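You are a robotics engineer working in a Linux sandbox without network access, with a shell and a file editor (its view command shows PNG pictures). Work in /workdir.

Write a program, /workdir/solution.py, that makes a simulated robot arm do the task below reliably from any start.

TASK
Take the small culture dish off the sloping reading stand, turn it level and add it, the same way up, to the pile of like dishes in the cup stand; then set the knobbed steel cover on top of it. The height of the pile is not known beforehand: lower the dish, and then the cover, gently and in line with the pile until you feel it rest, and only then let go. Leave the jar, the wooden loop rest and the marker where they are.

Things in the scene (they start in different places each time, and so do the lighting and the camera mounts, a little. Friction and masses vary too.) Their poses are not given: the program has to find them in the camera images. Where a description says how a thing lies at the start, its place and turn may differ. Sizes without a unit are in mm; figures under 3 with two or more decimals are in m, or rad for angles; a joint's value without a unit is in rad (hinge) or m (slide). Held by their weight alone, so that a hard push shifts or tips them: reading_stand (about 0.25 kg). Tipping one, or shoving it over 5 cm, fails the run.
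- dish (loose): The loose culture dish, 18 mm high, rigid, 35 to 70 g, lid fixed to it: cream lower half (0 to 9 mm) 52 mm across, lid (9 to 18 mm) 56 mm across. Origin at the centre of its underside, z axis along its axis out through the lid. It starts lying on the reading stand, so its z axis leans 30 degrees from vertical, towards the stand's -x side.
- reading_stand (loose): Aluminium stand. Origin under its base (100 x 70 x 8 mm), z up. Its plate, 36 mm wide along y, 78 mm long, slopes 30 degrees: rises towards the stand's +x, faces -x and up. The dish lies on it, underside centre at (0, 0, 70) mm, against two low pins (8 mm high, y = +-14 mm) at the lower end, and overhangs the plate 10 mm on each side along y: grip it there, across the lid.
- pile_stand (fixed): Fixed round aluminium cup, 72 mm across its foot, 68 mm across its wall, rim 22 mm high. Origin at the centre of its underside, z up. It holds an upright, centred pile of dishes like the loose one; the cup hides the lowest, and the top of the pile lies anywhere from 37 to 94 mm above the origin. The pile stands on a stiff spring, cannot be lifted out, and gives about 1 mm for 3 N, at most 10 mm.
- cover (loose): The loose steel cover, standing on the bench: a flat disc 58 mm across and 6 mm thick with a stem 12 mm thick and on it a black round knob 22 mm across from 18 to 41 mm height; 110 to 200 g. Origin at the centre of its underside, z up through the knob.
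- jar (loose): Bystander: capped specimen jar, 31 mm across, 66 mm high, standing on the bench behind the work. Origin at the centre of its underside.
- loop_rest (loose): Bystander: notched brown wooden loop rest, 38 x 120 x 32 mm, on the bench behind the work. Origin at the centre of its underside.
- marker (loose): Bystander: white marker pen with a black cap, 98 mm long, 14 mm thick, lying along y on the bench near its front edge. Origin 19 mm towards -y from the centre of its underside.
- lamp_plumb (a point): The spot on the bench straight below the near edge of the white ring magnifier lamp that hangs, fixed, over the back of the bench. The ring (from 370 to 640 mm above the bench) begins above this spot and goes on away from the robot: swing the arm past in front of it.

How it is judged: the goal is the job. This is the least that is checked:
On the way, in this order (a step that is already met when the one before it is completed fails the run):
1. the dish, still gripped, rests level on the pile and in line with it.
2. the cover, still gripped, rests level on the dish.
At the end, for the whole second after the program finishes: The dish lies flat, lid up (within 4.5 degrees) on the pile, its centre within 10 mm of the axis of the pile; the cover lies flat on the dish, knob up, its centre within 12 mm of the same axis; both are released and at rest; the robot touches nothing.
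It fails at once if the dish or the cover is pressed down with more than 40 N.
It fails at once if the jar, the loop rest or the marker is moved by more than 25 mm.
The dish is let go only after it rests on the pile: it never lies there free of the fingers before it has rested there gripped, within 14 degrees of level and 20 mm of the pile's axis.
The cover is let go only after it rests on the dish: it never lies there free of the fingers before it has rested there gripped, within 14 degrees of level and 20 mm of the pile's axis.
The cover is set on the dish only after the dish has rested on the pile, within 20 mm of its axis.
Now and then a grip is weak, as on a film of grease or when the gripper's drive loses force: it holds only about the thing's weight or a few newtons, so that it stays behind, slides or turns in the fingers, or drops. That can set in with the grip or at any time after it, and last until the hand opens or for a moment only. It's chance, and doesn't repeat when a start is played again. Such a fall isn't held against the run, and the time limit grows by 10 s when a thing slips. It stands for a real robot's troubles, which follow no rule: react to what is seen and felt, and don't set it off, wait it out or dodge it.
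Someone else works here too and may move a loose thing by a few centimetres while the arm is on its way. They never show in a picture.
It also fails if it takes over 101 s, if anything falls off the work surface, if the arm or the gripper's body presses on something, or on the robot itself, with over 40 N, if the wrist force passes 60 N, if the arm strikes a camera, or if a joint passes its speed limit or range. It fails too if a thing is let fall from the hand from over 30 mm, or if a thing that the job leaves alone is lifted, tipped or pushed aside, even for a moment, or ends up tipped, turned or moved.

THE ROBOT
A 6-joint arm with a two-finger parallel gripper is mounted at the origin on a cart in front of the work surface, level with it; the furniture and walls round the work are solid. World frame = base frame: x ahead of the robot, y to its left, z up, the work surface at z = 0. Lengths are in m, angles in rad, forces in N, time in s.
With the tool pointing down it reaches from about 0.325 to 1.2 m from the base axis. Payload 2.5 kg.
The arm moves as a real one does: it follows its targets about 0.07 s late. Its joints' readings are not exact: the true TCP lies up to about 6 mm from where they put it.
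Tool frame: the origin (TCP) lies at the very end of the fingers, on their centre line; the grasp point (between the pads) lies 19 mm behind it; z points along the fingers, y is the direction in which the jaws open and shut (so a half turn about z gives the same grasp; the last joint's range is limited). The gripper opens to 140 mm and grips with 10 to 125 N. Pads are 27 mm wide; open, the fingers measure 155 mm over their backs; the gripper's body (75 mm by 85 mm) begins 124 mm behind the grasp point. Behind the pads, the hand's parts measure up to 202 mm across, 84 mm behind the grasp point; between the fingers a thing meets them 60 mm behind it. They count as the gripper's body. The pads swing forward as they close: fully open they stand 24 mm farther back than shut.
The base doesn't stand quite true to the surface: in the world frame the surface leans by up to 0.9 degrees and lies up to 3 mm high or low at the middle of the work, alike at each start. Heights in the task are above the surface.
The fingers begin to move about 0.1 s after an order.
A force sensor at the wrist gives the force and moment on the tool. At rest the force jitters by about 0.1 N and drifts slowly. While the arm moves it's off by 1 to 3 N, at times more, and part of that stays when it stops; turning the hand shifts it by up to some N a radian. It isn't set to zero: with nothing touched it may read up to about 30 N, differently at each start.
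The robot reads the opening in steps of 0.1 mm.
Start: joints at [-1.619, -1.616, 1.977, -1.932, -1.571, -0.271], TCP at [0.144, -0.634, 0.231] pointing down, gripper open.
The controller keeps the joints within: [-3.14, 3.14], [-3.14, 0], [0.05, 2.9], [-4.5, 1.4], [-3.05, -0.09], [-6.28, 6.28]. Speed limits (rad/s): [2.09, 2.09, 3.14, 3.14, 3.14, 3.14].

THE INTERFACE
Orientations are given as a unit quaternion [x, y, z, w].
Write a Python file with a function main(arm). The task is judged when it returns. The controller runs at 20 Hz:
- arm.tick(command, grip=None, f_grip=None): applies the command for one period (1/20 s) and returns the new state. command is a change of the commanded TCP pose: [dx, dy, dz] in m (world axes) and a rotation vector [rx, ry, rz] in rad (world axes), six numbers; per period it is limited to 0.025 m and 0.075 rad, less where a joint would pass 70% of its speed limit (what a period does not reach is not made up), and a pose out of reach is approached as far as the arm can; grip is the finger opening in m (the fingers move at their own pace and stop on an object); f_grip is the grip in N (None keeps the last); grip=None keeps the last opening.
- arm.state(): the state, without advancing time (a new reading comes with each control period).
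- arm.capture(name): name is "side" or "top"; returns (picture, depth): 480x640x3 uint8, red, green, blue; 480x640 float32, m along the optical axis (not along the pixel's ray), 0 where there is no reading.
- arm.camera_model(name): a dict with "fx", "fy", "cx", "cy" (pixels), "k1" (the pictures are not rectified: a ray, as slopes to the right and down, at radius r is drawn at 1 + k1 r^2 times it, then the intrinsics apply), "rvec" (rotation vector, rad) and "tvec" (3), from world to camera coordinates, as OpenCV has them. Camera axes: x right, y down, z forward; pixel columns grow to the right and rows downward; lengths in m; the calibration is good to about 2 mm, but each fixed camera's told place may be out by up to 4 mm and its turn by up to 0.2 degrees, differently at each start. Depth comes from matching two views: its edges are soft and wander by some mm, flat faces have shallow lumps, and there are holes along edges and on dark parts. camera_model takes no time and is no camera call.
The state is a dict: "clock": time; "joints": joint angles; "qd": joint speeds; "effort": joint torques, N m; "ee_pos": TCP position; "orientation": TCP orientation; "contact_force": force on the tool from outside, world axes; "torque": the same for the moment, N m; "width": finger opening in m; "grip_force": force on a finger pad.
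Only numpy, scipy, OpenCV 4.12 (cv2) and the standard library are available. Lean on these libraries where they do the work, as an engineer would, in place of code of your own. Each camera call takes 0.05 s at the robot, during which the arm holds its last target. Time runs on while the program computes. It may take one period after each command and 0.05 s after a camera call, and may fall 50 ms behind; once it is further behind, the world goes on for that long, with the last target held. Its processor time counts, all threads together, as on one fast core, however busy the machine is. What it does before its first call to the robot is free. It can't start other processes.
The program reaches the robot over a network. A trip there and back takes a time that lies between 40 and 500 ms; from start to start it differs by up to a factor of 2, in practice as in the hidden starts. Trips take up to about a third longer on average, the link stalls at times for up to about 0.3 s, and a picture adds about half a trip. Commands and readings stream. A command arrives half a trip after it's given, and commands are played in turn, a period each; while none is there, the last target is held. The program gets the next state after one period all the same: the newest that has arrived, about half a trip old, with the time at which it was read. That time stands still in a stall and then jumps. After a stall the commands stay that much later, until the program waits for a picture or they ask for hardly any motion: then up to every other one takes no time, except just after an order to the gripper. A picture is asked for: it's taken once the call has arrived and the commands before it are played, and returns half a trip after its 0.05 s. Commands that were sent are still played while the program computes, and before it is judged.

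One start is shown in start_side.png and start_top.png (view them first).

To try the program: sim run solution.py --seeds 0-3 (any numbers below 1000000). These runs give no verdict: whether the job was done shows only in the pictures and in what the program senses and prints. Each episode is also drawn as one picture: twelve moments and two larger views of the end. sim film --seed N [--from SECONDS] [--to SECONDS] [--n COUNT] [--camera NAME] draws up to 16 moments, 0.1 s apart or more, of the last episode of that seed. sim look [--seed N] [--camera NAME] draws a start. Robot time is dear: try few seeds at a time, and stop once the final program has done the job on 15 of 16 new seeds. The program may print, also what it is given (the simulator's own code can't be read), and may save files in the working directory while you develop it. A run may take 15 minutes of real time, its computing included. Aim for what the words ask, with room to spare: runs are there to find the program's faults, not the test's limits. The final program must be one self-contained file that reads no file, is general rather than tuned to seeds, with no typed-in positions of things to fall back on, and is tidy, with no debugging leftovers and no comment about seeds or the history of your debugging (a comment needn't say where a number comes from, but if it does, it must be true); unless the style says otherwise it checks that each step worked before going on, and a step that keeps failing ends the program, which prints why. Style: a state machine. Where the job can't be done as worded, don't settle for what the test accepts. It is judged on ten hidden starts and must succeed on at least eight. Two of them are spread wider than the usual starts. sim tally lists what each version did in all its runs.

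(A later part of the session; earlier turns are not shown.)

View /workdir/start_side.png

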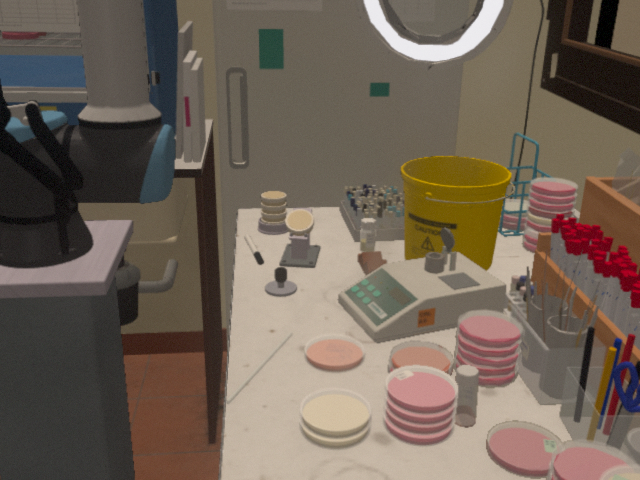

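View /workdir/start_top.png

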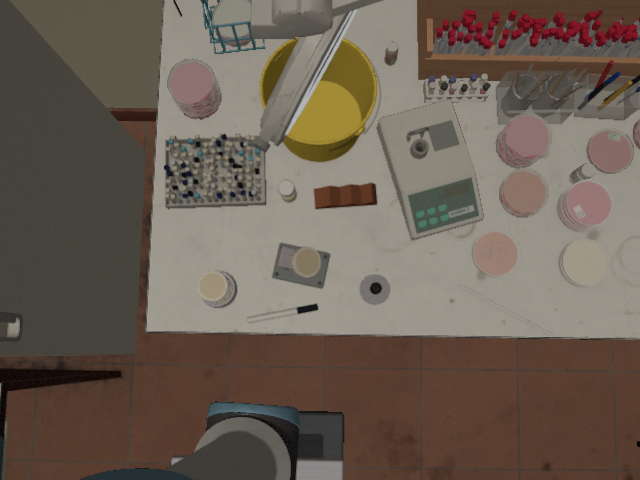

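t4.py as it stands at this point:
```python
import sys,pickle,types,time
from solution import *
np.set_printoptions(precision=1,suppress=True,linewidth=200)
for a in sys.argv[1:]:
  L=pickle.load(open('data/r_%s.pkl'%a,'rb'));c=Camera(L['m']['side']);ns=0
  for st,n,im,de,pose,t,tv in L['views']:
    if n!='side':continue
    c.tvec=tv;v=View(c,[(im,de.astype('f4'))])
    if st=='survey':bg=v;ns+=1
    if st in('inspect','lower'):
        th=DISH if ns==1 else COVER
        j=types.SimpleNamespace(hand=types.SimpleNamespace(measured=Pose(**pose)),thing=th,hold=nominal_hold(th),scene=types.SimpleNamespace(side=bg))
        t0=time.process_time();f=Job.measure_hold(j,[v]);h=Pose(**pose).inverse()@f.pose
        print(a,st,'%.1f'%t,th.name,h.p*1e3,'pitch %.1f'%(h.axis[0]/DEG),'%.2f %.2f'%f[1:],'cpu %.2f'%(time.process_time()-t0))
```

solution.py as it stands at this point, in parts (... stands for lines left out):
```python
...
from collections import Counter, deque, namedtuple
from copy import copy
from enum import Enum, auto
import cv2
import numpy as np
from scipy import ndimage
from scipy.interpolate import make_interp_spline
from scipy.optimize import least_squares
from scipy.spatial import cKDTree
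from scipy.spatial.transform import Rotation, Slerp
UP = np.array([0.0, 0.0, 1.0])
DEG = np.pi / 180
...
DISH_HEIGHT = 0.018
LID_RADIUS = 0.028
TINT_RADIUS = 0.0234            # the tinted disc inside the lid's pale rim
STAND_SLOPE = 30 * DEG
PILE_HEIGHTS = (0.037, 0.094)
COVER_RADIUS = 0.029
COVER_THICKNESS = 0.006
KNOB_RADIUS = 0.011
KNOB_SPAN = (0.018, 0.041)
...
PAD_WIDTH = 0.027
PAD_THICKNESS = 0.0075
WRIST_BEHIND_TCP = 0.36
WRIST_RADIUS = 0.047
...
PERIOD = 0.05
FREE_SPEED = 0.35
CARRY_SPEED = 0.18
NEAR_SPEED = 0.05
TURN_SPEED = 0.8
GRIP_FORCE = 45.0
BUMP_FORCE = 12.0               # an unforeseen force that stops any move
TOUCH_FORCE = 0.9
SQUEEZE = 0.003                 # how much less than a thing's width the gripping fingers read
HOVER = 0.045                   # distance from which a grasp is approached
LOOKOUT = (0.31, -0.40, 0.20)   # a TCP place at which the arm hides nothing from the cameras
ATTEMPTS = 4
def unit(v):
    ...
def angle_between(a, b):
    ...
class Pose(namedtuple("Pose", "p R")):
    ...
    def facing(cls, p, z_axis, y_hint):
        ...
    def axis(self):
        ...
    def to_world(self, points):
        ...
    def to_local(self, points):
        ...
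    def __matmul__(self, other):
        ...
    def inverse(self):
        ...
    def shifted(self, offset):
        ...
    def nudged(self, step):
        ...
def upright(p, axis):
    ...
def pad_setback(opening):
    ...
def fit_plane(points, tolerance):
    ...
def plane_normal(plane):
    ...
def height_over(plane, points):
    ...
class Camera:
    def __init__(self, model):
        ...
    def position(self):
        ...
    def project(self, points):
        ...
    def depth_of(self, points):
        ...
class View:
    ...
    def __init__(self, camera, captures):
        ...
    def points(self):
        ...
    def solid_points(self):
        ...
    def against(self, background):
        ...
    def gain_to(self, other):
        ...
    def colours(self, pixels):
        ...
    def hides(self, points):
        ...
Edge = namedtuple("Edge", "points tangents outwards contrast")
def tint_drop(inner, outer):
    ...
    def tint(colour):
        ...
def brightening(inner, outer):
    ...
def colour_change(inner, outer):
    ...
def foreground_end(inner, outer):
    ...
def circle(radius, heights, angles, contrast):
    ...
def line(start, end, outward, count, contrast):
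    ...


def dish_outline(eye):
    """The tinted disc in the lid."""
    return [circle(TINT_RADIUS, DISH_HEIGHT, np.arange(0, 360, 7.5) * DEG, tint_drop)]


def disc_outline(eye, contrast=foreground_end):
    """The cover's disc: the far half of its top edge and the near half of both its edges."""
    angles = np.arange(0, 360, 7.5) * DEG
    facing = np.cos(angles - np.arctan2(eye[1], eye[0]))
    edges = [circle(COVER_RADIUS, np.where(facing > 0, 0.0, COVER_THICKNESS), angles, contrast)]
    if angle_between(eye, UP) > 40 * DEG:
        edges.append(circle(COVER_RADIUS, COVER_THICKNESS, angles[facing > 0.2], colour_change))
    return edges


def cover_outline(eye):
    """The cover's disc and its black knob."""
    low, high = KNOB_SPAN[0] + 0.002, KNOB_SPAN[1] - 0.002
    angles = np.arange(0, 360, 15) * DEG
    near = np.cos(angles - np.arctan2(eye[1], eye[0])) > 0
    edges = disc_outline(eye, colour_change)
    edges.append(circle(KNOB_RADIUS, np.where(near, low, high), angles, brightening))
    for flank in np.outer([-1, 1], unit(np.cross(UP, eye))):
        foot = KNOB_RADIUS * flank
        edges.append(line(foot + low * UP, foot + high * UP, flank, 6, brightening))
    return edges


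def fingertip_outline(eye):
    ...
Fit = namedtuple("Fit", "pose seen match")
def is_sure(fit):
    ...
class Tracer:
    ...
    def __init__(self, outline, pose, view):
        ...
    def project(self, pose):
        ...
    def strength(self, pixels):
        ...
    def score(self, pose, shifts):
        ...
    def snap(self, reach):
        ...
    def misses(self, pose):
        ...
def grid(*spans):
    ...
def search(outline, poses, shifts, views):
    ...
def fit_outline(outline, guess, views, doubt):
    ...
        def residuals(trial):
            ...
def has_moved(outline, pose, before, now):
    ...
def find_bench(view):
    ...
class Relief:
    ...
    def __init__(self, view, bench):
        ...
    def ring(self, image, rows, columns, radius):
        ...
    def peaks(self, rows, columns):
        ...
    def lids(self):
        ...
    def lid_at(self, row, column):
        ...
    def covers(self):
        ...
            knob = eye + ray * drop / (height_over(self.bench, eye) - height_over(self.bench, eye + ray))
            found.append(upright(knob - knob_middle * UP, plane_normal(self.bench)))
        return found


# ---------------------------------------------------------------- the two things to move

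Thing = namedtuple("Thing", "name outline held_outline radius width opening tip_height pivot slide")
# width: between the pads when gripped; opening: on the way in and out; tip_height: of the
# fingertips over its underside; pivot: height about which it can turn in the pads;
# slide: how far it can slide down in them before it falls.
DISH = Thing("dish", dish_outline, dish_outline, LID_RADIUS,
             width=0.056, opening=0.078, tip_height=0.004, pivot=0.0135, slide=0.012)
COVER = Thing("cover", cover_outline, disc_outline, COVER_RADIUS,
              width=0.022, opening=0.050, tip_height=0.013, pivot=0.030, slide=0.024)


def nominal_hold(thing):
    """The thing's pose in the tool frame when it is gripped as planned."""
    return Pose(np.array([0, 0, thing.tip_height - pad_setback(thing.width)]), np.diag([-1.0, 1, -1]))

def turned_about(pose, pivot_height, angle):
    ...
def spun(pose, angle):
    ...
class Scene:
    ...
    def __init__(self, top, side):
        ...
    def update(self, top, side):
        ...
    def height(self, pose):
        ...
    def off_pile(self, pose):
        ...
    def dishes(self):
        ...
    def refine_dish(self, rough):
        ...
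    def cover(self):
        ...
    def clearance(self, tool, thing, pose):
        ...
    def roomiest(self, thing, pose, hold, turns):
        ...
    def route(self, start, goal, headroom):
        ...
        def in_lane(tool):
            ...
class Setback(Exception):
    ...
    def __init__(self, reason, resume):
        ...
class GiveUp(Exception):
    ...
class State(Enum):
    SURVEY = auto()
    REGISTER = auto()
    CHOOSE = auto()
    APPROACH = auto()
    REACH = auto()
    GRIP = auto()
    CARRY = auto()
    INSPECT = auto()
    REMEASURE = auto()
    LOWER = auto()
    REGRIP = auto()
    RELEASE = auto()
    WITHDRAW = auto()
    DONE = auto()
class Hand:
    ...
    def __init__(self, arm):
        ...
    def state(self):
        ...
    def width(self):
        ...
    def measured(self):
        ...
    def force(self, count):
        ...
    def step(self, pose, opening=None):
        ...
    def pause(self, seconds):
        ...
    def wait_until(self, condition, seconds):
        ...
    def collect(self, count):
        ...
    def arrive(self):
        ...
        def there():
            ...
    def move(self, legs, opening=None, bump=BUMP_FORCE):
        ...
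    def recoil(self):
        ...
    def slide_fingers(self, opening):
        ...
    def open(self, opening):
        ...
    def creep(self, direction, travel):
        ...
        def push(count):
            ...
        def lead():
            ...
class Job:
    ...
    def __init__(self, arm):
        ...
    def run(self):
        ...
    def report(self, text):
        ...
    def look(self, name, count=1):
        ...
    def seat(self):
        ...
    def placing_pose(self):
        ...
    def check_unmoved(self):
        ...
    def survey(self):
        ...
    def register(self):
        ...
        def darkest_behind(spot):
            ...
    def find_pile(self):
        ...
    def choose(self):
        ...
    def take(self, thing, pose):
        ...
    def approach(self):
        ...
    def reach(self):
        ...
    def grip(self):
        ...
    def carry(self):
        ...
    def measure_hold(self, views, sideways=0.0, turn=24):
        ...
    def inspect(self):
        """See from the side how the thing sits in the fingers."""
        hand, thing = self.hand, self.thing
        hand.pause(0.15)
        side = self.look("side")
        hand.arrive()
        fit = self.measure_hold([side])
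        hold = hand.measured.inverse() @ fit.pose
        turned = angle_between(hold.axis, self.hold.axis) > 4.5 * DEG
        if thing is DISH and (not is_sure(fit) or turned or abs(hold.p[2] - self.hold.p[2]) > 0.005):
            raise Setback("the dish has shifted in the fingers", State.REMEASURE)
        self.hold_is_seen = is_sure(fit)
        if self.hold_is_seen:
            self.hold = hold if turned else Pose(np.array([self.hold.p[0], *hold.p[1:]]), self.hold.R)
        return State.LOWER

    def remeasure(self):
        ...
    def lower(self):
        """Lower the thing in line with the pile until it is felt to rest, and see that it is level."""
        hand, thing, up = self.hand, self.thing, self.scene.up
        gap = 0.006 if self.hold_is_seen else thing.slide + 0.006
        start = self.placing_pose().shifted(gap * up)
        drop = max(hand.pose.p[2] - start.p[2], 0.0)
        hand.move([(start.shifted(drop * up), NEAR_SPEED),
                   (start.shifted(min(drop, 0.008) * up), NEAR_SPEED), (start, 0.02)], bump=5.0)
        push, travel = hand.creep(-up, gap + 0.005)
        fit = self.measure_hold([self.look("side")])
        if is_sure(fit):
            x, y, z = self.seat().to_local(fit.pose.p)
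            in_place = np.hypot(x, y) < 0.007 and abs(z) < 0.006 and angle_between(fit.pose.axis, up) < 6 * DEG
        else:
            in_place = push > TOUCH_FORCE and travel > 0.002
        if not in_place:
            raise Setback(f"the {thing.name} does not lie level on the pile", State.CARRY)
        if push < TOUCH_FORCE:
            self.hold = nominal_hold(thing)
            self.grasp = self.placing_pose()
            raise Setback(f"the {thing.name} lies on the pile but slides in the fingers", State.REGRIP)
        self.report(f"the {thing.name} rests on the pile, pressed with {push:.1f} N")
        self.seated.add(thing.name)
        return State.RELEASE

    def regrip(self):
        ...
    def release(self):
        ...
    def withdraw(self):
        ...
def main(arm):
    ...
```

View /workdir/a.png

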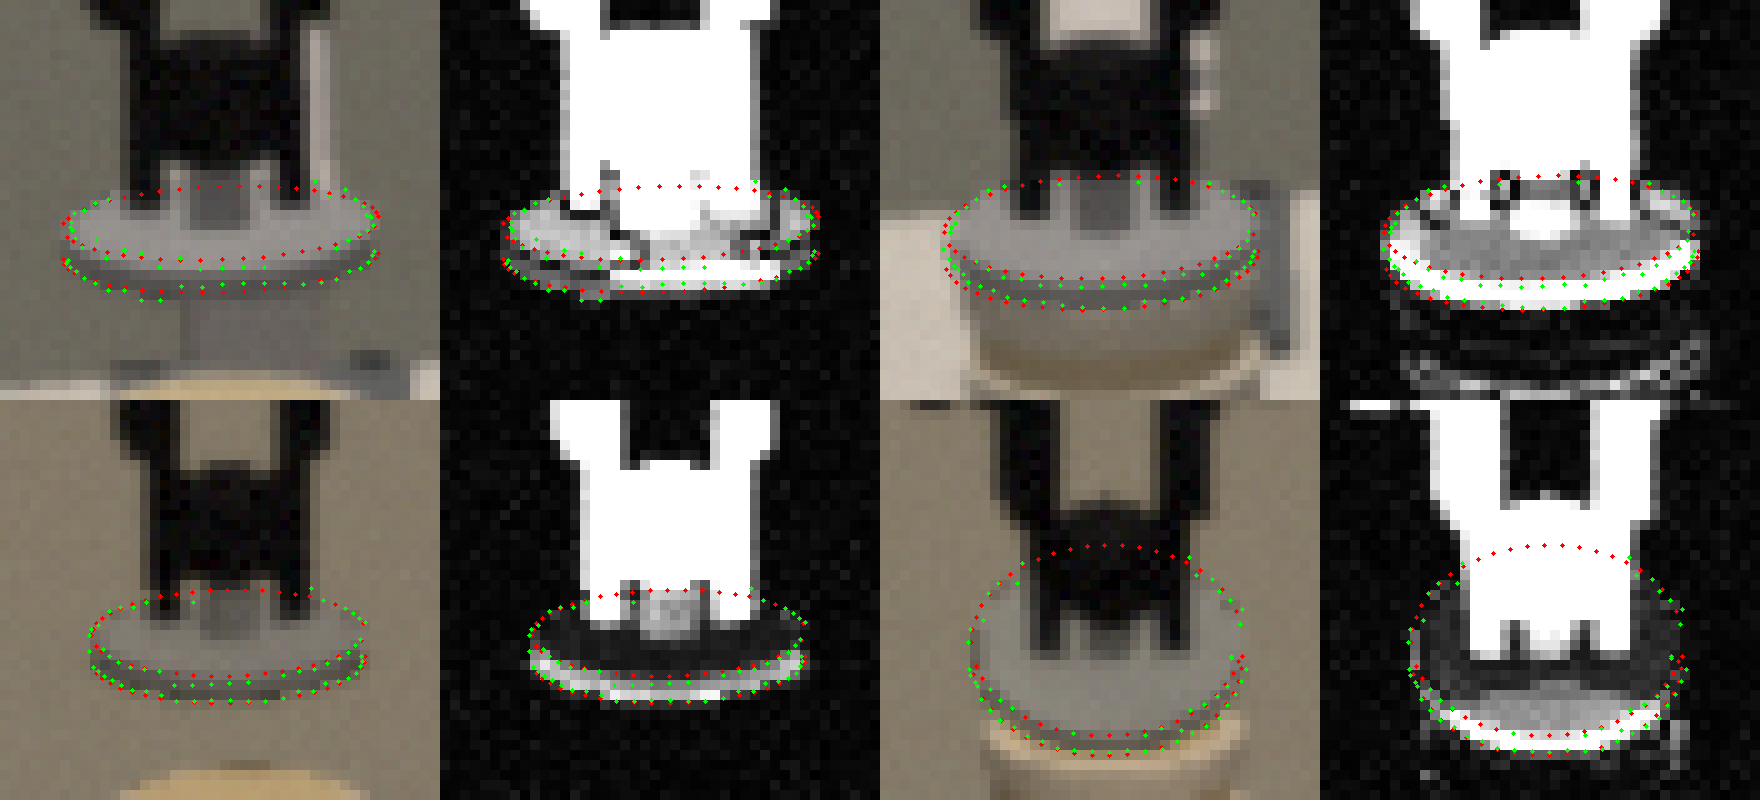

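```bash
cd /workdir; python3 - <<'E'
s=open('solution.py').read()
def rep(a,b):
    global s
    assert s.count(a)==1,(s.count(a),a)
    s=s.replace(a,b)
i=s.index("def disc_outline");j=s.index("def cover_outline")
s=s[:i]+'''def disc_outline(eye, contrast=foreground_end):
    """The cover's disc; a low eye sees both its near edges, but not the far one behind the knob."""
    angles = np.arange(0, 360, 7.5) * DEG
    facing = np.cos(angles - np.arctan2(eye[1], eye[0]))
    heights = np.where(facing > 0, 0.0, COVER_THICKNESS)
    if angle_between(eye, UP) < 35 * DEG:
        return [circle(COVER_RADIUS, heights, angles, contrast)]
    return [circle(COVER_RADIUS, heights[facing > -0.75], angles[facing > -0.75], contrast),
            circle(COVER_RADIUS, COVER_THICKNESS - 0.001, angles[facing > 0.2], colour_change)]


'''+s[j:]
rep('"name outline held_outline radius width opening tip_height pivot slide")','"name outline held_outline radius width opening tip_height pivot slide tilt_doubt")')
rep('Thing = namedtuple("Thing", "name','Thing = namedtuple("Thing",\n                   "name')
rep("before it falls.\n","before it falls; tilt_doubt: the least tilt in\n# the fingers that the side camera tells for sure.\n")
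rep('''LID_RADIUS,
             width=0.056, opening=0.078, tip_height=0.004, pivot=0.0135, slide=0.012)''','''LID_RADIUS, width=0.056, opening=0.078,
             tip_height=0.004, pivot=0.0135, slide=0.012, tilt_doubt=4.5 * DEG)''')
rep('''COVER_RADIUS,
              width=0.022, opening=0.050, tip_height=0.013, pivot=0.030, slide=0.024)''','''COVER_RADIUS, width=0.022, opening=0.050,
              tip_height=0.013, pivot=0.030, slide=0.024, tilt_doubt=8 * DEG)''')
rep("self.hold.axis) > 4.5 * DEG","self.hold.axis) > thing.tilt_doubt")
rep("in_place = np.hypot(x, y) < 0.007 and abs(z) < 0.006 and angle_between(fit.pose.axis, up) < 6 * DEG",
"in_place = (np.hypot(x, y) < 0.007 and abs(z) < 0.006\n                        and angle_between(fit.pose.axis, up) < thing.tilt_doubt + 1.5 * DEG)")
open('solution.py','w').write(s)
E
python3 t4.py 106913 114766 | grep cover; cat solution.py tail.py > dbg.py; sim run dbg.py --seeds 2-5 | cut -c1-200
```

```text
106913 inspect 29.3 cover [ 2.1  0.7 14.1] pitch -4.1 1.00 0.74 cpu 0.11
106913 lower 33.0 cover [ 2.2  1.3 13.7] pitch -3.7 1.00 0.84 cpu 0.10
106913 inspect 34.4 cover [ 2.1  0.9 14. ] pitch -4.0 1.00 0.66 cpu 0.11
106913 lower 39.2 cover [ 2.1  0.  14.3] pitch -4.4 1.00 0.67 cpu 0.11
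106913 inspect 40.7 cover [ 2.1 -0.  15. ] pitch -5.1 1.00 0.72 cpu 0.10
106913 lower 45.5 cover [-0.   0.2 16.5] pitch -0.2 1.00 0.88 cpu 0.10
114766 inspect 37.5 cover [ 0.   2.9 14.3] pitch 0.6 1.00 0.90 cpu 0.09
114766 lower 42.4 cover [ 0.   2.2 15.2] pitch -0.7 1.00 0.64 cpu 0.10
seed 2: ran (51.33 s, 1.37 s of it while the program computed)
  peaks (forces smoothed over 0.04 s; joint_speed as a share of its limit): {'wrist_N': 7.71, 'joint_speed': 0.43}; upsets: ['cover was moved 19 mm at 19.0 s']
  printed:
      [survey] 0.0-0.0 cpu 0.63 w 139.9 g 0 [ 143.6 -633.9  231.2] 
          fit register fingertip_outline 1 p [ 450.2 -136.2  159.5] d [-0.  -0.1 -1.1] ang 0.0 tilt 143.9 seen 1.00 match 1.00
          fit register fingertip_outline 1 p [ 446.1 -138.6  162.4] d [-0.1  0.8  0.5] ang 0.0 tilt 143.9 seen 1.00 match 0.89
      [register] 0.0-4.3 cpu 0.96 w 0.0 g 0 [ 446.1 -140.   160. ] [array([4. , 3.8, 0.3]), array([0. , 0.8, 2.6])]
      [choose] 4.3-4.3 cpu 1.17 w 0.0 g 0 [ 446.1 -140.   160. ] scale 1.0014 pile [502.3 -96.1  67.1] h 61.6 bench [-1.3 10.8  7.2] target [517.8  34.5  76.8] tilt 30.6
      [approach] 4.3-6.7 cpu 0.06 w 77.9 g 0 [504.9  14.7 116.8] 
      [reach] 6.7-8.6 cpu 0.08 w 77.9 g 0 [517.3  33.9  78. ] 
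      [grip] 8.6-9.5 cpu 0.03 w 52.0 g 44 [517.7  33.7  78.4] 
      [carry] 9.5-11.6 cpu 0.08 w 51.9 g 45 [503.7 -83.  126.6] 
          fit inspect dish_outline 1 p [500.3 -96.  123.3] d [-0.4  0.  -0.5] ang 0.9 tilt 1.6 seen 1.00 match 1.00
      [inspect] 11.6-12.2 cpu 0.11 w 51.9 g 45 [502.2 -96.1 126.6] hold [0.  1.9 3.4]
          creep 7.1 mm push 3.7
          fit lower dish_outline 1 p [502.5 -96.2  66.7] d [ 0.2 -0.   0.6] ang 1.3 tilt 1.9 seen 1.00 match 0.98
     16.6 s  the dish rests on the pile, pressed with 3.7 N
      [lower] 12.2-16.6 cpu 0.21 w 51.9 g 45 [504.2 -96.3  69.5] 
      [release] 16.6-17.7 cpu 0.01 w 74.5 g 0 [504.1 -96.2  69.3] 
      [withdraw] 17.7-19.7 cpu 0.05 w 77.9 g 0 [ 335.6 -360.3  189.3] 
      [survey] 19.7-20.9 cpu 0.11 w 77.9 g 0 [ 310. -400.  200.] 
     20.9 s  the dish lies on the pile, 1.9 mm off its axis
      [choose] 20.9-20.9 cpu 0.47 w 77.9 g 0 [ 310. -400.  200.] scale 1.0014 pile [502.3 -96.1  67.1] h 61.6 bench [-1.5 10.4  7.3] target [ 474.3 -350.3    2.5] tilt 0.6
      [approach] 20.9-23.3 cpu 0.08 w 50.0 g 0 [ 474.3 -350.9   60.4] 
      [reach] 23.3-25.3 cpu 0.07 w 50.0 g 0 [ 474.3 -350.4   15.4] 
      [grip] 25.3-26.3 cpu 0.03 w 19.0 g 44 [ 474.4 -350.6   15.7] 
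      [carry] 26.3-27.3 cpu 0.04 w 10.0 g 0 [ 474.4 -350.7   45. ] 
     27.3 s  CARRY: the cover slipped out of the fingers
      [withdraw] 27.3-30.3 cpu 0.08 w 50.0 g 0 [ 369.6 -382.3  228.4] 
      [survey] 30.3-31.7 cpu 0.19 w 50.0 g 0 [ 310.  -400.   228.4] 
     31.7 s  the dish lies on the pile, 1.9 mm off its axis
      [choose] 31.7-31.7 cpu 0.73 w 50.0 g 0 [ 310.  -400.   228.4] scale 1.0014 pile [502.3 -96.1  67.1] h 61.8 bench [-2.8 10.7  7.7] target [ 472.8 -349.6    2.5] tilt 0.6
      [approach] 31.7-34.2 cpu 0.10 w 50.0 g 0 [ 473.  -350.2   60.4] 
      [reach] 34.2-36.2 cpu 0.08 w 50.0 g 0 [ 472.9 -349.7   15.4] 
      [grip] 36.2-37.2 cpu 0.02 w 19.0 g 44 [ 473.  -349.9   15.6] 
      [carry] 37.2-40.2 cpu 0.09 w 19.0 g 44 [ 498.9 -125.3  129.5] 
          fit inspect disc_outline 1 p [500.1 -98.1 118. ] d [-0.4  0.1  0.4] ang 1.9 tilt 1.5 seen 1.00 match 0.88
      [inspect] 40.2-40.8 cpu 0.14 w 19.0 g 44 [502.2 -96.4 131.9] hold [ 0.   1.9 13.9]
          creep 8.9 mm push 4.1
          fit lower disc_outline 1 p [503.1 -96.4  82.6] d [ 0.7 -0.  -1.2] ang 2.3 tilt 1.7 seen 1.00 match 0.86
     45.2 s  the cover rests on the pile, pressed with 4.1 N
      [lower] 40.8-45.2 cpu 0.33 w 19.0 g 44 [504.3 -96.6  96.3] 
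      [release] 45.2-46.3 cpu 0.02 w 44.3 g 0 [504.3 -96.5  96.1] 
      [withdraw] 46.3-48.7 cpu 0.09 w 50.0 g 0 [ 318.4 -387.   232.4] 
      [survey] 48.7-49.8 cpu 0.18 w 50.0 g 0 [ 310.  -400.   232.4] 
     49.8 s  done: the cover lies on the dish, 1.4 mm off the axis
      [choose] 49.8-49.8 cpu 0.35 w 50.0 g 0 [ 310.  -400.   232.4] scale 1.0014 pile [502.3 -96.1  67.1] h 61.8 bench [-1.  10.5  6.8] target [ 472.8 -349.6    2.5] tilt 0.6
    log 101587
seed 3: ran (65.17 s, 1.45 s of it while the program computed)
  peaks (forces smoothed over 0.04 s; joint_speed as a share of its limit): {'wrist_N': 7.82, 'joint_speed': 0.38}; upsets: ['cover was moved 25 mm at 2.5 s']
  printed:
      [survey] 0.0-0.0 cpu 0.66 w 139.9 g 0 [ 143.6 -633.9  231.2] 
          fit register fingertip_outline 1 p [ 441.3 -140.7  159.1] d [-0.7 -0.6 -1.1] ang 0.0 tilt 143.8 seen 1.00 match 1.00
          fit register fingertip_outline 1 p [ 442.8 -141.4  157. ] d [-1.2  0.5  0.6] ang 0.0 tilt 143.8 seen 1.00 match 0.92
      [register] 0.0-4.5 cpu 0.52 w 0.0 g 0 [ 440.1 -140.   160. ] [array([ 1.2, -0.6,  0.1]), array([ 2.7, -1.1, -3.1])]
      [choose] 4.5-4.5 cpu 2.40 w 0.0 g 0 [ 440.1 -140.   160. ] scale 1.0019 pile [541.6  22.4  66.3] h 62.5 bench [-4.9  6.7  6.3] target [ 458.  -132.1   73.9] tilt 30.4
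      [approach] 4.5-6.4 cpu 0.08 w 77.9 g 0 [ 457.  -155.5  113.9] 
      [reach] 6.4-8.3 cpu 0.08 w 77.9 g 0 [ 458.  -132.8   75.1] 
      [grip] 8.3-9.3 cpu 0.02 w 52.1 g 44 [ 458.3 -133.1   75.4] 
      [carry] 9.3-11.5 cpu 0.06 w 52.0 g 45 [524.3  20.8 121.8] 
          fit inspect dish_outline 1 p [539.6  22.7 118.6] d [-0.4  0.  -0.3] ang 0.5 tilt 0.9 seen 1.00 match 0.94
      [inspect] 11.5-12.1 cpu 0.11 w 52.0 g 45 [541.5  22.4 121.7] hold [0.  1.9 3.2]
          creep 7.8 mm push 3.7
          fit lower dish_outline 1 p [541.3  23.3  65.2] d [-0.6  0.   0.4] ang 2.0 tilt 2.4 seen 1.00 match 0.96
     17.1 s  the dish rests on the pile, pressed with 3.7 N
      [lower] 12.1-17.1 cpu 0.23 w 52.0 g 45 [543.8  22.2  67.9] 
      [release] 17.1-18.2 cpu 0.02 w 74.5 g 0 [543.5  22.2  67.7] 
      [withdraw] 18.2-20.7 cpu 0.06 w 77.9 g 0 [ 323.3 -371.9  196.7] 
      [survey] 20.7-22.1 cpu 0.14 w 77.9 g 0 [ 310. -400.  200.] 
     22.1 s  the dish lies on the pile, 1.4 mm off its axis
      [choose] 22.1-22.1 cpu 0.73 w 77.9 g 0 [ 310. -400.  200.] scale 1.0019 pile [541.6  22.4  66.3] h 62.4 bench [-6.6  7.5  7.3] target [ 431.6 -299.4    4. ] tilt 0.6
      [approach] 22.1-24.6 cpu 0.08 w 50.0 g 0 [ 431.9 -299.8   61.9] 
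      [reach] 24.6-26.6 cpu 0.07 w 50.0 g 0 [ 431.6 -299.5   16.9] 
      [grip] 26.6-27.6 cpu 0.03 w 18.9 g 44 [ 431.8 -299.7   17.2] 
      [carry] 27.6-28.6 cpu 0.05 w 3.0 g 0 [ 431.8 -299.7   47.3] 
     28.6 s  CARRY: the cover slipped out of the fingers
      [withdraw] 28.6-31.6 cpu 0.06 w 50.0 g 0 [ 336.8 -378.   230.9] 
      [survey] 31.6-33.0 cpu 0.11 w 50.0 g 0 [ 310.  -400.   230.8] 
     33.0 s  the dish lies on the pile, 1.4 mm off its axis
      [choose] 33.0-33.0 cpu 0.89 w 50.0 g 0 [ 310.  -400.   230.8] scale 1.0019 pile [541.6  22.4  66.3] h 62.5 bench [-5.2  6.8  6.5] target [ 431.5 -299.2    3.9] tilt 0.5
      [approach] 33.0-35.5 cpu 0.09 w 50.0 g 0 [ 431.8 -299.6   61.8] 
      [reach] 35.5-37.5 cpu 0.07 w 50.0 g 0 [ 431.6 -299.3   16.8] 
      [grip] 37.5-38.6 cpu 0.03 w 19.0 g 44 [ 431.7 -299.5   17. ] 
      [carry] 38.6-39.6 cpu 0.05 w 0.8 g 0 [ 431.7 -299.5   48.8] 
     39.6 s  CARRY: the cover slipped out of the fingers
      [withdraw] 39.6-42.6 cpu 0.10 w 50.0 g 0 [ 336.2 -378.5  225.6] 
      [survey] 42.6-43.9 cpu 0.12 w 50.0 g 0 [ 310.  -400.   225.5] 
     43.9 s  the dish lies on the pile, 1.3 mm off its axis
      [choose] 43.9-43.9 cpu 0.54 w 50.0 g 0 [ 310.  -400.   225.5] scale 1.0019 pile [541.6  22.4  66.3] h 62.3 bench [-6.   7.7  7.1] target [ 431.4 -298.8    4. ] tilt 0.6
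      [approach] 43.9-46.5 cpu 0.10 w 50.0 g 0 [ 431.8 -299.3   61.9] 
      [reach] 46.5-48.4 cpu 0.06 w 50.0 g 0 [ 431.5 -298.9   16.9] 
      [grip] 48.4-49.4 cpu 0.03 w 19.0 g 44 [ 431.7 -299.2   17.2] 
      [carry] 49.4-53.1 cpu 0.13 w 19.0 g 44 [527.1  21.1 131.1] 
          fit inspect disc_outline 1 p [538.5  20.6 114.8] d [-1.4  0.2  1. ] ang 0.2 tilt 3.5 seen 1.00 match 0.90
      [inspect] 53.1-53.7 cpu 0.16 w 19.0 g 44 [541.6  22.2 131.1] hold [ 0.   2.9 16.4]
          creep 8.7 mm push 4.2
          fit lower disc_outline 1 p [541.3  20.3  82.3] d [-0.3  0.1  0.5] ang 0.6 tilt 3.0 seen 1.00 match 0.81
     58.1 s  the cover rests on the pile, pressed with 4.2 N
      [lower] 53.7-58.1 cpu 0.34 w 19.0 g 44 [544.7  21.9  98.1] 
      [release] 58.1-59.4 cpu 0.03 w 44.3 g 0 [544.6  21.9  98. ] 
      [withdraw] 59.4-62.2 cpu 0.09 w 50.0 g 0 [ 329.5 -358.8  229.7] 
      [survey] 62.2-63.6 cpu 0.16 w 50.0 g 0 [ 310.  -400.   229.6] 
      [choose] 63.6-63.6 cpu 0.18 w 50.0 g 0 [ 310.  -400.   229.6] scale 1.0019 pile [541.6  22.4  66.3] h 62.7 bench [-5.5  6.7  6.5] target [ 431.4 -298.8    4. ] tilt 0.6
     63.6 s  stopped: the cover lies on the pile without the dish under it
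    log 109036
seed 4: ran (40.04 s, 0.94 s of it while the program computed)
  peaks (forces smoothed over 0.04 s; joint_speed as a share of its limit): {'wrist_N': 6.92, 'joint_speed': 0.52}
  printed:
      [survey] 0.0-0.0 cpu 0.43 w 139.9 g 0 [ 143.6 -633.9  231.2] 
          fit register fingertip_outline 1 p [438.7 -74.  158.9] d [-0.3 -0.  -0.9] ang 0.0 tilt 142.4 seen 1.00 match 1.00
          fit register fingertip_outline 1 p [439.8 -80.  158.9] d [-1.   0.7  0.7] ang 0.0 tilt 142.4 seen 1.00 match 1.00
      [register] 0.0-4.0 cpu 0.52 w 0.0 g 0 [440.8 -80.  160. ] [array([-2.1,  6. ,  0.1]), array([-1. , -0.3, -1. ])]
      [choose] 4.0-4.0 cpu 1.96 w 0.0 g 0 [440.8 -80.  160. ] scale 0.9952 pile [ 583.8 -144.8   64.6] h 61.4 bench [-3.9 10.2  6.9] target [501.4 133.3  76.3] tilt 30.4
      [approach] 4.0-6.7 cpu 0.10 w 77.9 g 0 [485.4 116.1 116.4] 
      [reach] 6.7-8.5 cpu 0.15 w 77.9 g 0 [500.9 132.8  77.6] 
      [grip] 8.5-9.4 cpu 0.03 w 52.0 g 44 [501.3 132.6  78. ] 
      [carry] 9.4-12.5 cpu 0.10 w 51.9 g 45 [ 573.9 -144.9  126.8] 
          fit inspect dish_outline 1 p [ 583.1 -144.7  123.9] d [-0.7  0.1 -0. ] ang 0.9 tilt 1.5 seen 1.00 match 1.00
      [inspect] 12.5-13.0 cpu 0.09 w 51.9 g 45 [ 583.8 -144.8  126.8] hold [0.  0.7 3. ]
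          creep 5.5 mm push 3.6
          fit lower dish_outline 1 p [ 583.6 -144.8   65.4] d [-0.4  0.1  0.2] ang 0.6 tilt 1.1 seen 1.00 match 1.00
     17.0 s  the dish rests on the pile, pressed with 3.6 N
      [lower] 13.0-17.0 cpu 0.19 w 51.9 g 45 [ 584.7 -145.    68.2] 
      [release] 17.0-18.1 cpu 0.01 w 73.9 g 0 [ 584.5 -144.9   68. ] 
      [withdraw] 18.1-20.1 cpu 0.06 w 77.9 g 0 [ 317.8 -390.3  196.8] 
      [survey] 20.1-21.2 cpu 0.09 w 77.9 g 0 [ 310. -400.  200.] 
     21.2 s  the dish lies on the pile, 4.0 mm off its axis
      [choose] 21.2-21.2 cpu 0.44 w 77.9 g 0 [ 310. -400.  200.] scale 0.9952 pile [ 583.8 -144.8   64.6] h 61.4 bench [-3.3 10.7  6.7] target [ 466.5 -241.     1.9] tilt 0.6
      [approach] 21.2-23.7 cpu 0.09 w 50.0 g 0 [ 466.7 -241.6   59.8] 
      [reach] 23.7-25.6 cpu 0.07 w 50.0 g 0 [ 466.6 -241.2   14.9] 
      [grip] 25.6-26.6 cpu 0.02 w 19.2 g 44 [ 466.7 -241.4   15.1] 
      [carry] 26.6-29.2 cpu 0.10 w 19.2 g 44 [ 574.6 -145.1  129.4] 
          fit inspect disc_outline 1 p [ 583.  -144.8  115.4] d [ 0.7 -0.1  0.5] ang 1.6 tilt 1.1 seen 1.00 match 0.83
      [inspect] 29.2-29.8 cpu 0.13 w 19.2 g 44 [ 583.8 -145.   129.3] hold [ 0.   0.8 13.9]
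          creep 8.7 mm push 4.1
          fit lower disc_outline 1 p [ 583.8 -145.    80.4] d [-0.2  0.  -1.1] ang 3.4 tilt 2.8 seen 1.00 match 0.62
     34.1 s  the cover rests on the pile, pressed with 4.1 N
      [lower] 29.8-34.1 cpu 0.24 w 19.2 g 44 [ 584.8 -145.3   93.9] 
      [release] 34.1-35.3 cpu 0.02 w 45.2 g 0 [ 584.7 -145.2   93.8] 
      [withdraw] 35.3-37.3 cpu 0.06 w 50.0 g 0 [ 320.6 -386.8  196.6] 
      [survey] 37.3-38.5 cpu 0.16 w 50.0 g 0 [ 310. -400.  200.] 
     38.5 s  done: the cover lies on the dish, 1.9 mm off the axis
      [choose] 38.5-38.5 cpu 0.31 w 50.0 g 0 [ 310. -400.  200.] scale 0.9952 pile [ 583.8 -144.8   64.6] h 61.3 bench [-2.1 10.5  6. ] target [ 466.5 -241.     1.9] tilt 0.6
    log 107954
seed 5: ran (47.67 s, 0.86 s of it while the program computed)
  peaks (forces smoothed over 0.04 s; joint_speed as a share of its limit): {'wrist_N': 4.94, 'joint_speed': 0.42}
  printed:
      [survey] 0.0-0.0 cpu 0.53 w 139.9 g 0 [ 143.6 -634.   231.2] 
          fit register fingertip_outline 1 p [ 439.9 -136.5  159. ] d [ 0.6 -0.5 -1. ] ang 0.0 tilt 143.8 seen 1.00 match 1.00
          fit register fingertip_outline 1 p [ 438.6 -138.1  162.2] d [1.2 1.  0.3] ang 0.0 tilt 143.8 seen 1.00 match 0.89
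      [register] 0.0-5.0 cpu 0.54 w 0.0 g 0 [ 439.2 -140.   160. ] [array([0.6, 3.5, 0. ]), array([-0.7,  0.8,  2.6])]
      [choose] 5.0-5.0 cpu 1.99 w 0.0 g 0 [ 439.2 -140.   160. ] scale 0.9976 pile [446.7  68.2  68.1] h 62.3 bench [-2.1  7.7  6.2] target [ 500.7 -211.9   72.3] tilt 30.4
      [approach] 5.0-7.4 cpu 0.07 w 77.9 g 0 [ 490.4 -233.   112.4] 
      [reach] 7.4-9.6 cpu 0.13 w 77.9 g 0 [ 500.4 -212.6   73.6] 
      [grip] 9.6-10.7 cpu 0.02 w 52.1 g 44 [ 500.6 -212.8   73.8] 
      [carry] 10.7-13.4 cpu 0.08 w 51.8 g 48 [451.   45.6 121. ] 
          fit inspect dish_outline 1 p [443.5  68.3 116.7] d [-1.7  0.   0. ] ang 1.8 tilt 1.4 seen 1.00 match 1.00
      [inspect] 13.4-14.1 cpu 0.10 w 51.8 g 48 [446.6  68.2 121. ] hold [0.  3.2 4.4]
          creep 7.5 mm push 2.9
          fit lower dish_outline 1 p [446.9  68.2  67. ] d [ 0.  -0.   0.2] ang 1.2 tilt 0.8 seen 1.00 match 1.00
     19.4 s  the dish rests on the pile, pressed with 2.9 N
      [lower] 14.1-19.4 cpu 0.25 w 51.8 g 48 [450.   68.1  71.1] 
      [release] 19.4-20.7 cpu 0.02 w 74.5 g 0 [449.8  68.2  71. ] 
      [withdraw] 20.7-23.0 cpu 0.07 w 77.9 g 0 [ 323.8 -354.1  192.2] 
      [survey] 23.0-24.6 cpu 0.13 w 77.9 g 0 [ 310. -400.  200.] 
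     24.6 s  the dish lies on the pile, 1.1 mm off its axis
      [choose] 24.6-24.6 cpu 0.74 w 77.9 g 0 [ 310. -400.  200.] scale 0.9976 pile [446.7  68.2  68.1] h 62.3 bench [-2.4  8.2  6.3] target [ 455.9 -317.9    1.9] tilt 0.5
      [approach] 24.6-27.2 cpu 0.07 w 50.0 g 0 [ 456.  -318.4   59.8] 
      [reach] 27.2-29.2 cpu 0.05 w 50.0 g 0 [ 455.9 -318.    14.8] 
      [grip] 29.2-30.4 cpu 0.03 w 19.2 g 44 [ 456.1 -318.2   15. ] 
      [carry] 30.4-34.1 cpu 0.10 w 19.0 g 44 [447.5  31.4 131.1] 
          fit inspect disc_outline 1 p [444.   66.1 118.9] d [-1.1  0.   0.3] ang 1.0 tilt 2.6 seen 1.00 match 0.90
      [inspect] 34.1-34.9 cpu 0.12 w 19.0 g 44 [446.6  68.  132.9] hold [ 0.   2.6 14. ]
          creep 8.9 mm push 4.2
          fit lower disc_outline 1 p [446.6  68.1  83.3] d [-0.2  0.  -0. ] ang 2.0 tilt 1.6 seen 1.00 match 0.74
     40.1 s  the cover rests on the pile, pressed with 4.2 N
      [lower] 34.9-40.1 cpu 0.23 w 19.0 g 44 [449.5  68.   97.3] 
      [release] 40.1-41.6 cpu 0.03 w 45.2 g 0 [449.3  68.   97.2] 
      [withdraw] 41.6-44.3 cpu 0.09 w 50.0 g 0 [ 328.5 -338.5  219.5] 
      [survey] 44.3-46.0 cpu 0.15 w 50.0 g 0 [ 310.  -400.   219.5] 
     46.0 s  done: the cover lies on the dish, 3.0 mm off the axis
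      [choose] 46.0-46.0 cpu 0.20 w 50.0 g 0 [ 310.  -400.   219.5] scale 0.9976 pile [446.7  68.2  68.1] h 62.2 bench [-4.9  8.4  7.5] target [ 455.9 -317.9    1.9] tilt 0.5
    log 109800
seed 2 drawn, picture: /workdir/pics/film_19_2.png
seed 3 drawn, picture: /workdir/pics/film_19_3.png
seed 4 drawn, picture: /workdir/pics/film_19_4.png
seed 5 drawn, picture: /workdir/pics/film_19_5.png
4 run
```

View /workdir/pics/film_19_3.png

```bash
cd /workdir; cat > t6.py <<'E'
import sys,pickle,types,time
from solution import *
np.set_printoptions(precision=1,suppress=True,linewidth=200)
ims=[]
for a in sys.argv[1:]:
  L=pickle.load(open('data/r_%s.pkl'%a,'rb'));C={n:Camera(L['m'][n]) for n in L['m']}
  for st,n,im,de,pose,t,tv in L['views']:C[n].tvec=tv
  S=[View(C[n],[(im,de.astype('f4'))]) for st,n,im,de,pose,t,tv in L['views'] if st=='survey']
  sc=Scene(S[0],S[1]);sc.update(S[-2],S[-1])
  for r in sc.relief.covers():
    f=fit_outline(cover_outline,r,[sc.top],[.003,.003,0,0,0,0]);print(a,r.p*1e3,sc.height(r)*1e3,f.match)
  c=sc.cover();print('  ->',c.p*1e3)
  for v in S[-2:]:
    u=np.round(v.camera.project(c.p+.01*UP)).astype(int)-25
    T=Tracer(cover_outline,c,v);T.snap(1.25)
    x=cv2.resize(v.picture[u[1]:u[1]+50,u[0]:u[0]+50,::-1].astype('u1'),None,fx=8,fy=8,interpolation=cv2.INTER_NEAREST)
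    for p,e,ok in zip(T.pixels,T.edge,T.found):cv2.circle(x,tuple(((p-u+.5)*8).astype(int)),2,(0,0,255),-1)
    ims.append(x)
    if v is S[-2]:
        h=sc.relief.raw[u[1]:u[1]+50,u[0]:u[0]+50];x=cv2.applyColorMap(np.clip(h/.15*255,0,255).astype('u1'),cv2.COLORMAP_TURBO);x[~v.valid[u[1]:u[1]+50,u[0]:u[0]+50]]=0
        ims.append(cv2.resize(x,None,fx=8,fy=8,interpolation=cv2.INTER_NEAREST))
cv2.imwrite('a.png',np.vstack([np.hstack(ims[i:i+3]) for i in range(0,len(ims),3)]))
E
python3 t6.py 109036 101587 109800
python3 - <<'E'
import pickle,numpy as np
L=pickle.load(open('/workdir/data/r_109036.pkl','rb'))
print([(n[0],round(s['ee_pos'][2]*1e3,1).item(),round(s['width']*1e3,1),round(s['grip_force']),round(s['contact_force'][2],1).item()) for n,s,p in L['ticks'] if 27.3<s['clock']<28.8 or 38.3<s['clock']<39.8 or 49.2<s['clock']<50.5])
E
```

View /workdir/a.png

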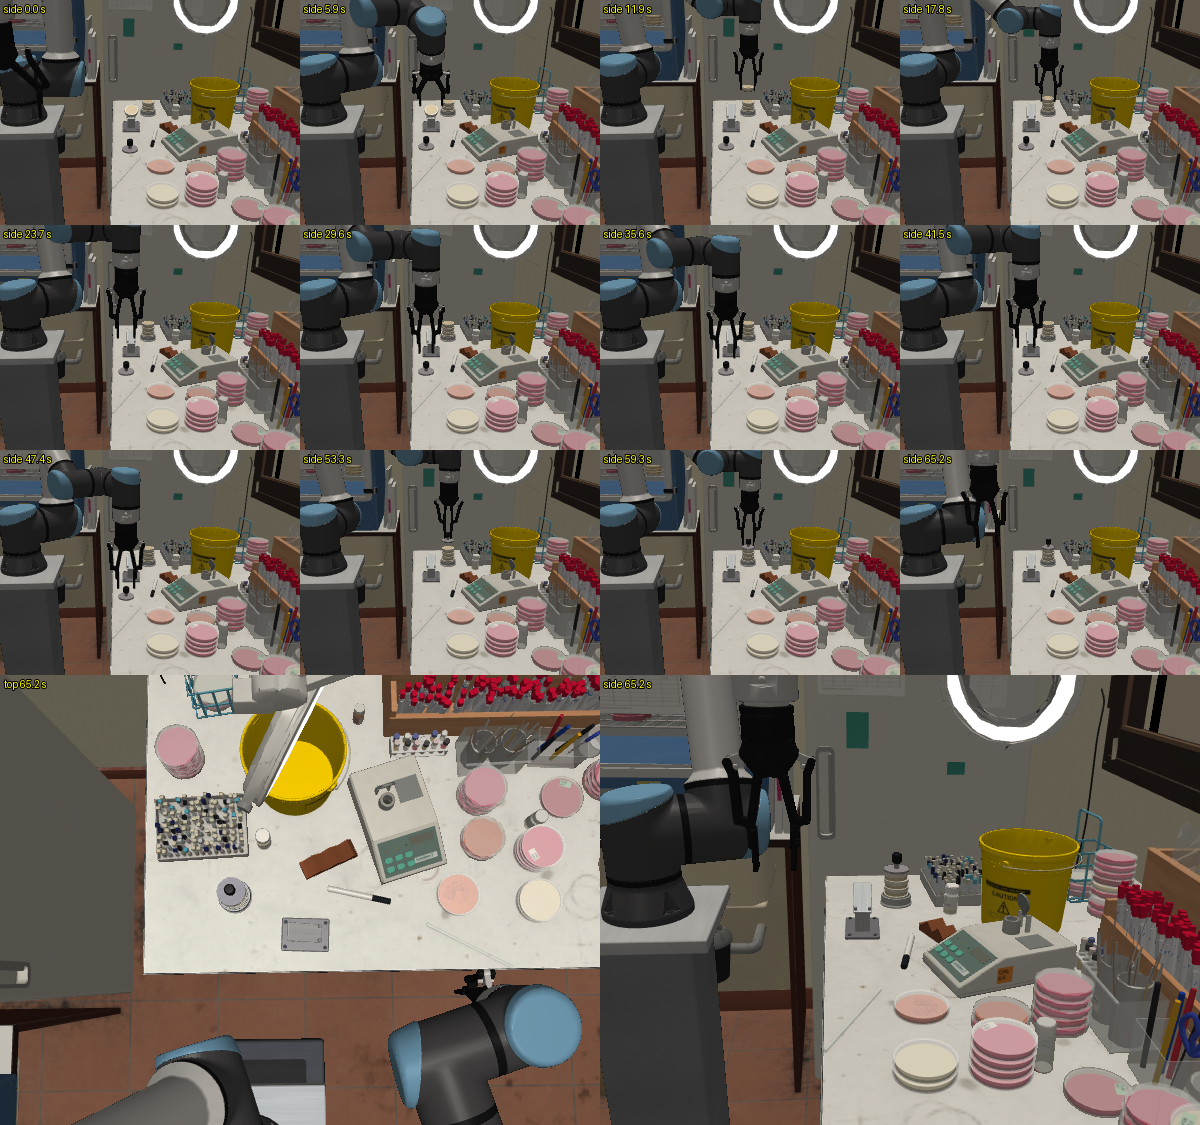

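```text
109036 [542.1  22.5  75.6] 69.3498551845552 0.7738095238095238
  -> [541.6  21.9  76.1]
101587 [738.  123.7  21.8] 12.643878348171771 0.5119047619047619
101587 [643.5 -55.1   2.7] -4.668709821999002 0.18181818181818182
101587 [502.5 -98.5  80.2] 73.1164515018462 0.6904761904761905
  -> [502.4 -97.5  84. ]
109800 [447.7  66.3  79.7] 77.20547169446957 0.7738095238095238
  -> [446.8  66.1  79.6]
[('g', 16.9, 29.3, 0, 0.1), ('g', 17.0, 27.5, 0, 0.1), ('g', 17.0, 24.6, 0, 0.1), ('g', 17.0, 20.9, 9, 4.7), ('g', 17.1, 19.0, 44, 2.6), ('g', 17.2, 18.9, 44, 3.6), ('g', 17.2, 18.9, 44, 3.8), ('c', 17.1, 18.9, 44, 1.5), ('c', 17.1, 18.9, 44, 2.9), ('c', 17.0, 20.6, 16, 0.9), ('c', 17.0, 20.7, 13, 0.5), ('c', 17.0, 20.7, 13, 0.5), ('c', 17.0, 20.7, 13, 0.7), ('c', 17.0, 20.7, 13, 0.1), ('c', 17.0, 20.7, 13, -0.9), ('c', 17.3, 20.7, 12, -1.1), ('c', 17.5, 20.7, 12, -1.1), ('c', 18.2, 20.7, 12, -1.3), ('c', 20.1, 20.7, 12, -1.4), ('c', 22.7, 20.7, 11, -1.2), ('c', 24.2, 20.7, 11, -1.2), ('c', 26.4, 20.7, 10, -0.5), ('c', 31.0, 20.7, 9, -0.3), ('c', 33.3, 20.3, 11, -1.2), ('c', 37.3, 20.0, 12, -1.3), ('c', 43.2, 16.4, 14, 13.8), ('c', 47.3, 3.0, 0, -0.6), ('w', 52.1, 0.1, 0, -0.6), ('w', 57.0, 0.0, 0, -0.1), ('w', 62.0, 0.0, 0, 0.1), ('w', 63.7, 0.0, 0, 0.5), ('g', 16.8, 28.0, 0, 0.4), ('g', 16.8, 25.6, 0, 0.4), ('g', 16.8, 23.7, 0, 0.3), ('g', 16.8, 20.9, 8, 5.4), ('g', 17.0, 19.2, 41, 11.6), ('g', 17.0, 19.0, 44, 4.1), ('g', 17.0, 19.0, 44, 4.0), ('c', 17.1, 19.0, 44, 3.0), ('c', 17.0, 20.0, 25, 0.5), ('c', 16.9, 20.2, 21, 0.4), ('c', 16.9, 20.5, 18, 0.9), ('c', 16.9, 20.5, 17, 0.9), ('c', 16.9, 20.5, 17, 1.0), ('c', 16.9, 20.5, 17, 0.1), ('c', 17.0, 20.5, 17, -1.0), ('c', 17.2, 20.5, 17, -1.0), ('c', 17.9, 20.5, 17, -0.7), ('c', 19.0, 20.5, 17, -1.0), ('c', 20.5, 20.5, 16, -0.8), ('c', 22.9, 20.5, 15, -1.1), ('c', 24.5, 20.5, 15, -1.5), ('c', 27.2, 20.5, 14, -1.3), ('c', 30.9, 20.5, 12, -0.7), ('c', 34.5, 20.0, 15, -1.3), ('c', 38.5, 19.4, 17, -1.6), ('c', 43.8, 14.9, 18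, 19.1), ('c', 48.8, 0.8, 0, 0.1), ('w', 53.6, 0.0, 0, -0.5), ('w', 57.7, 0.0, 0, 0.0), ('w', 62.7, 0.0, 0, 0.3), ('g', 16.9, 25.6, 0, 0.2), ('g', 16.9, 22.0, 0, 0.3), ('g', 17.0, 19.9, 27, 3.5), ('g', 17.2, 19.0, 44, 4.8), ('g', 17.2, 19.0, 44, 4.3), ('c', 17.1, 19.0, 44, 4.3), ('c', 17.1, 19.0, 44, 4.3), ('c', 17.1, 19.0, 44, 4.2), ('c', 17.1, 19.0, 44, 4.3), ('c', 17.1, 19.0, 44, 4.2), ('c', 17.1, 19.0, 44, 3.6), ('c', 17.1, 19.0, 44, 1.6), ('c', 17.2, 19.0, 44, -1.3), ('c', 17.8, 19.0, 44, -1.5), ('c', 18.5, 19.0, 44, -1.7), ('c', 19.8, 19.0, 44, -1.9), ('c', 21.4, 19.0, 44, -0.5), ('c', 21.9, 19.0, 44, -1.4), ('c', 23.5, 19.0, 44, -2.1), ('c', 27.9, 19.0, 44, -1.8), ('c', 28.3, 19.0, 44, -1.7), ('c', 30.4, 19.0, 44, -1.4), ('c', 35.8, 19.0, 44, -1.7), ('c', 43.0, 19.0, 44, -1.5), ('c', 46.9, 19.0, 44, -1.0), ('c', 51.8, 19.0, 44, -1.4)]
```

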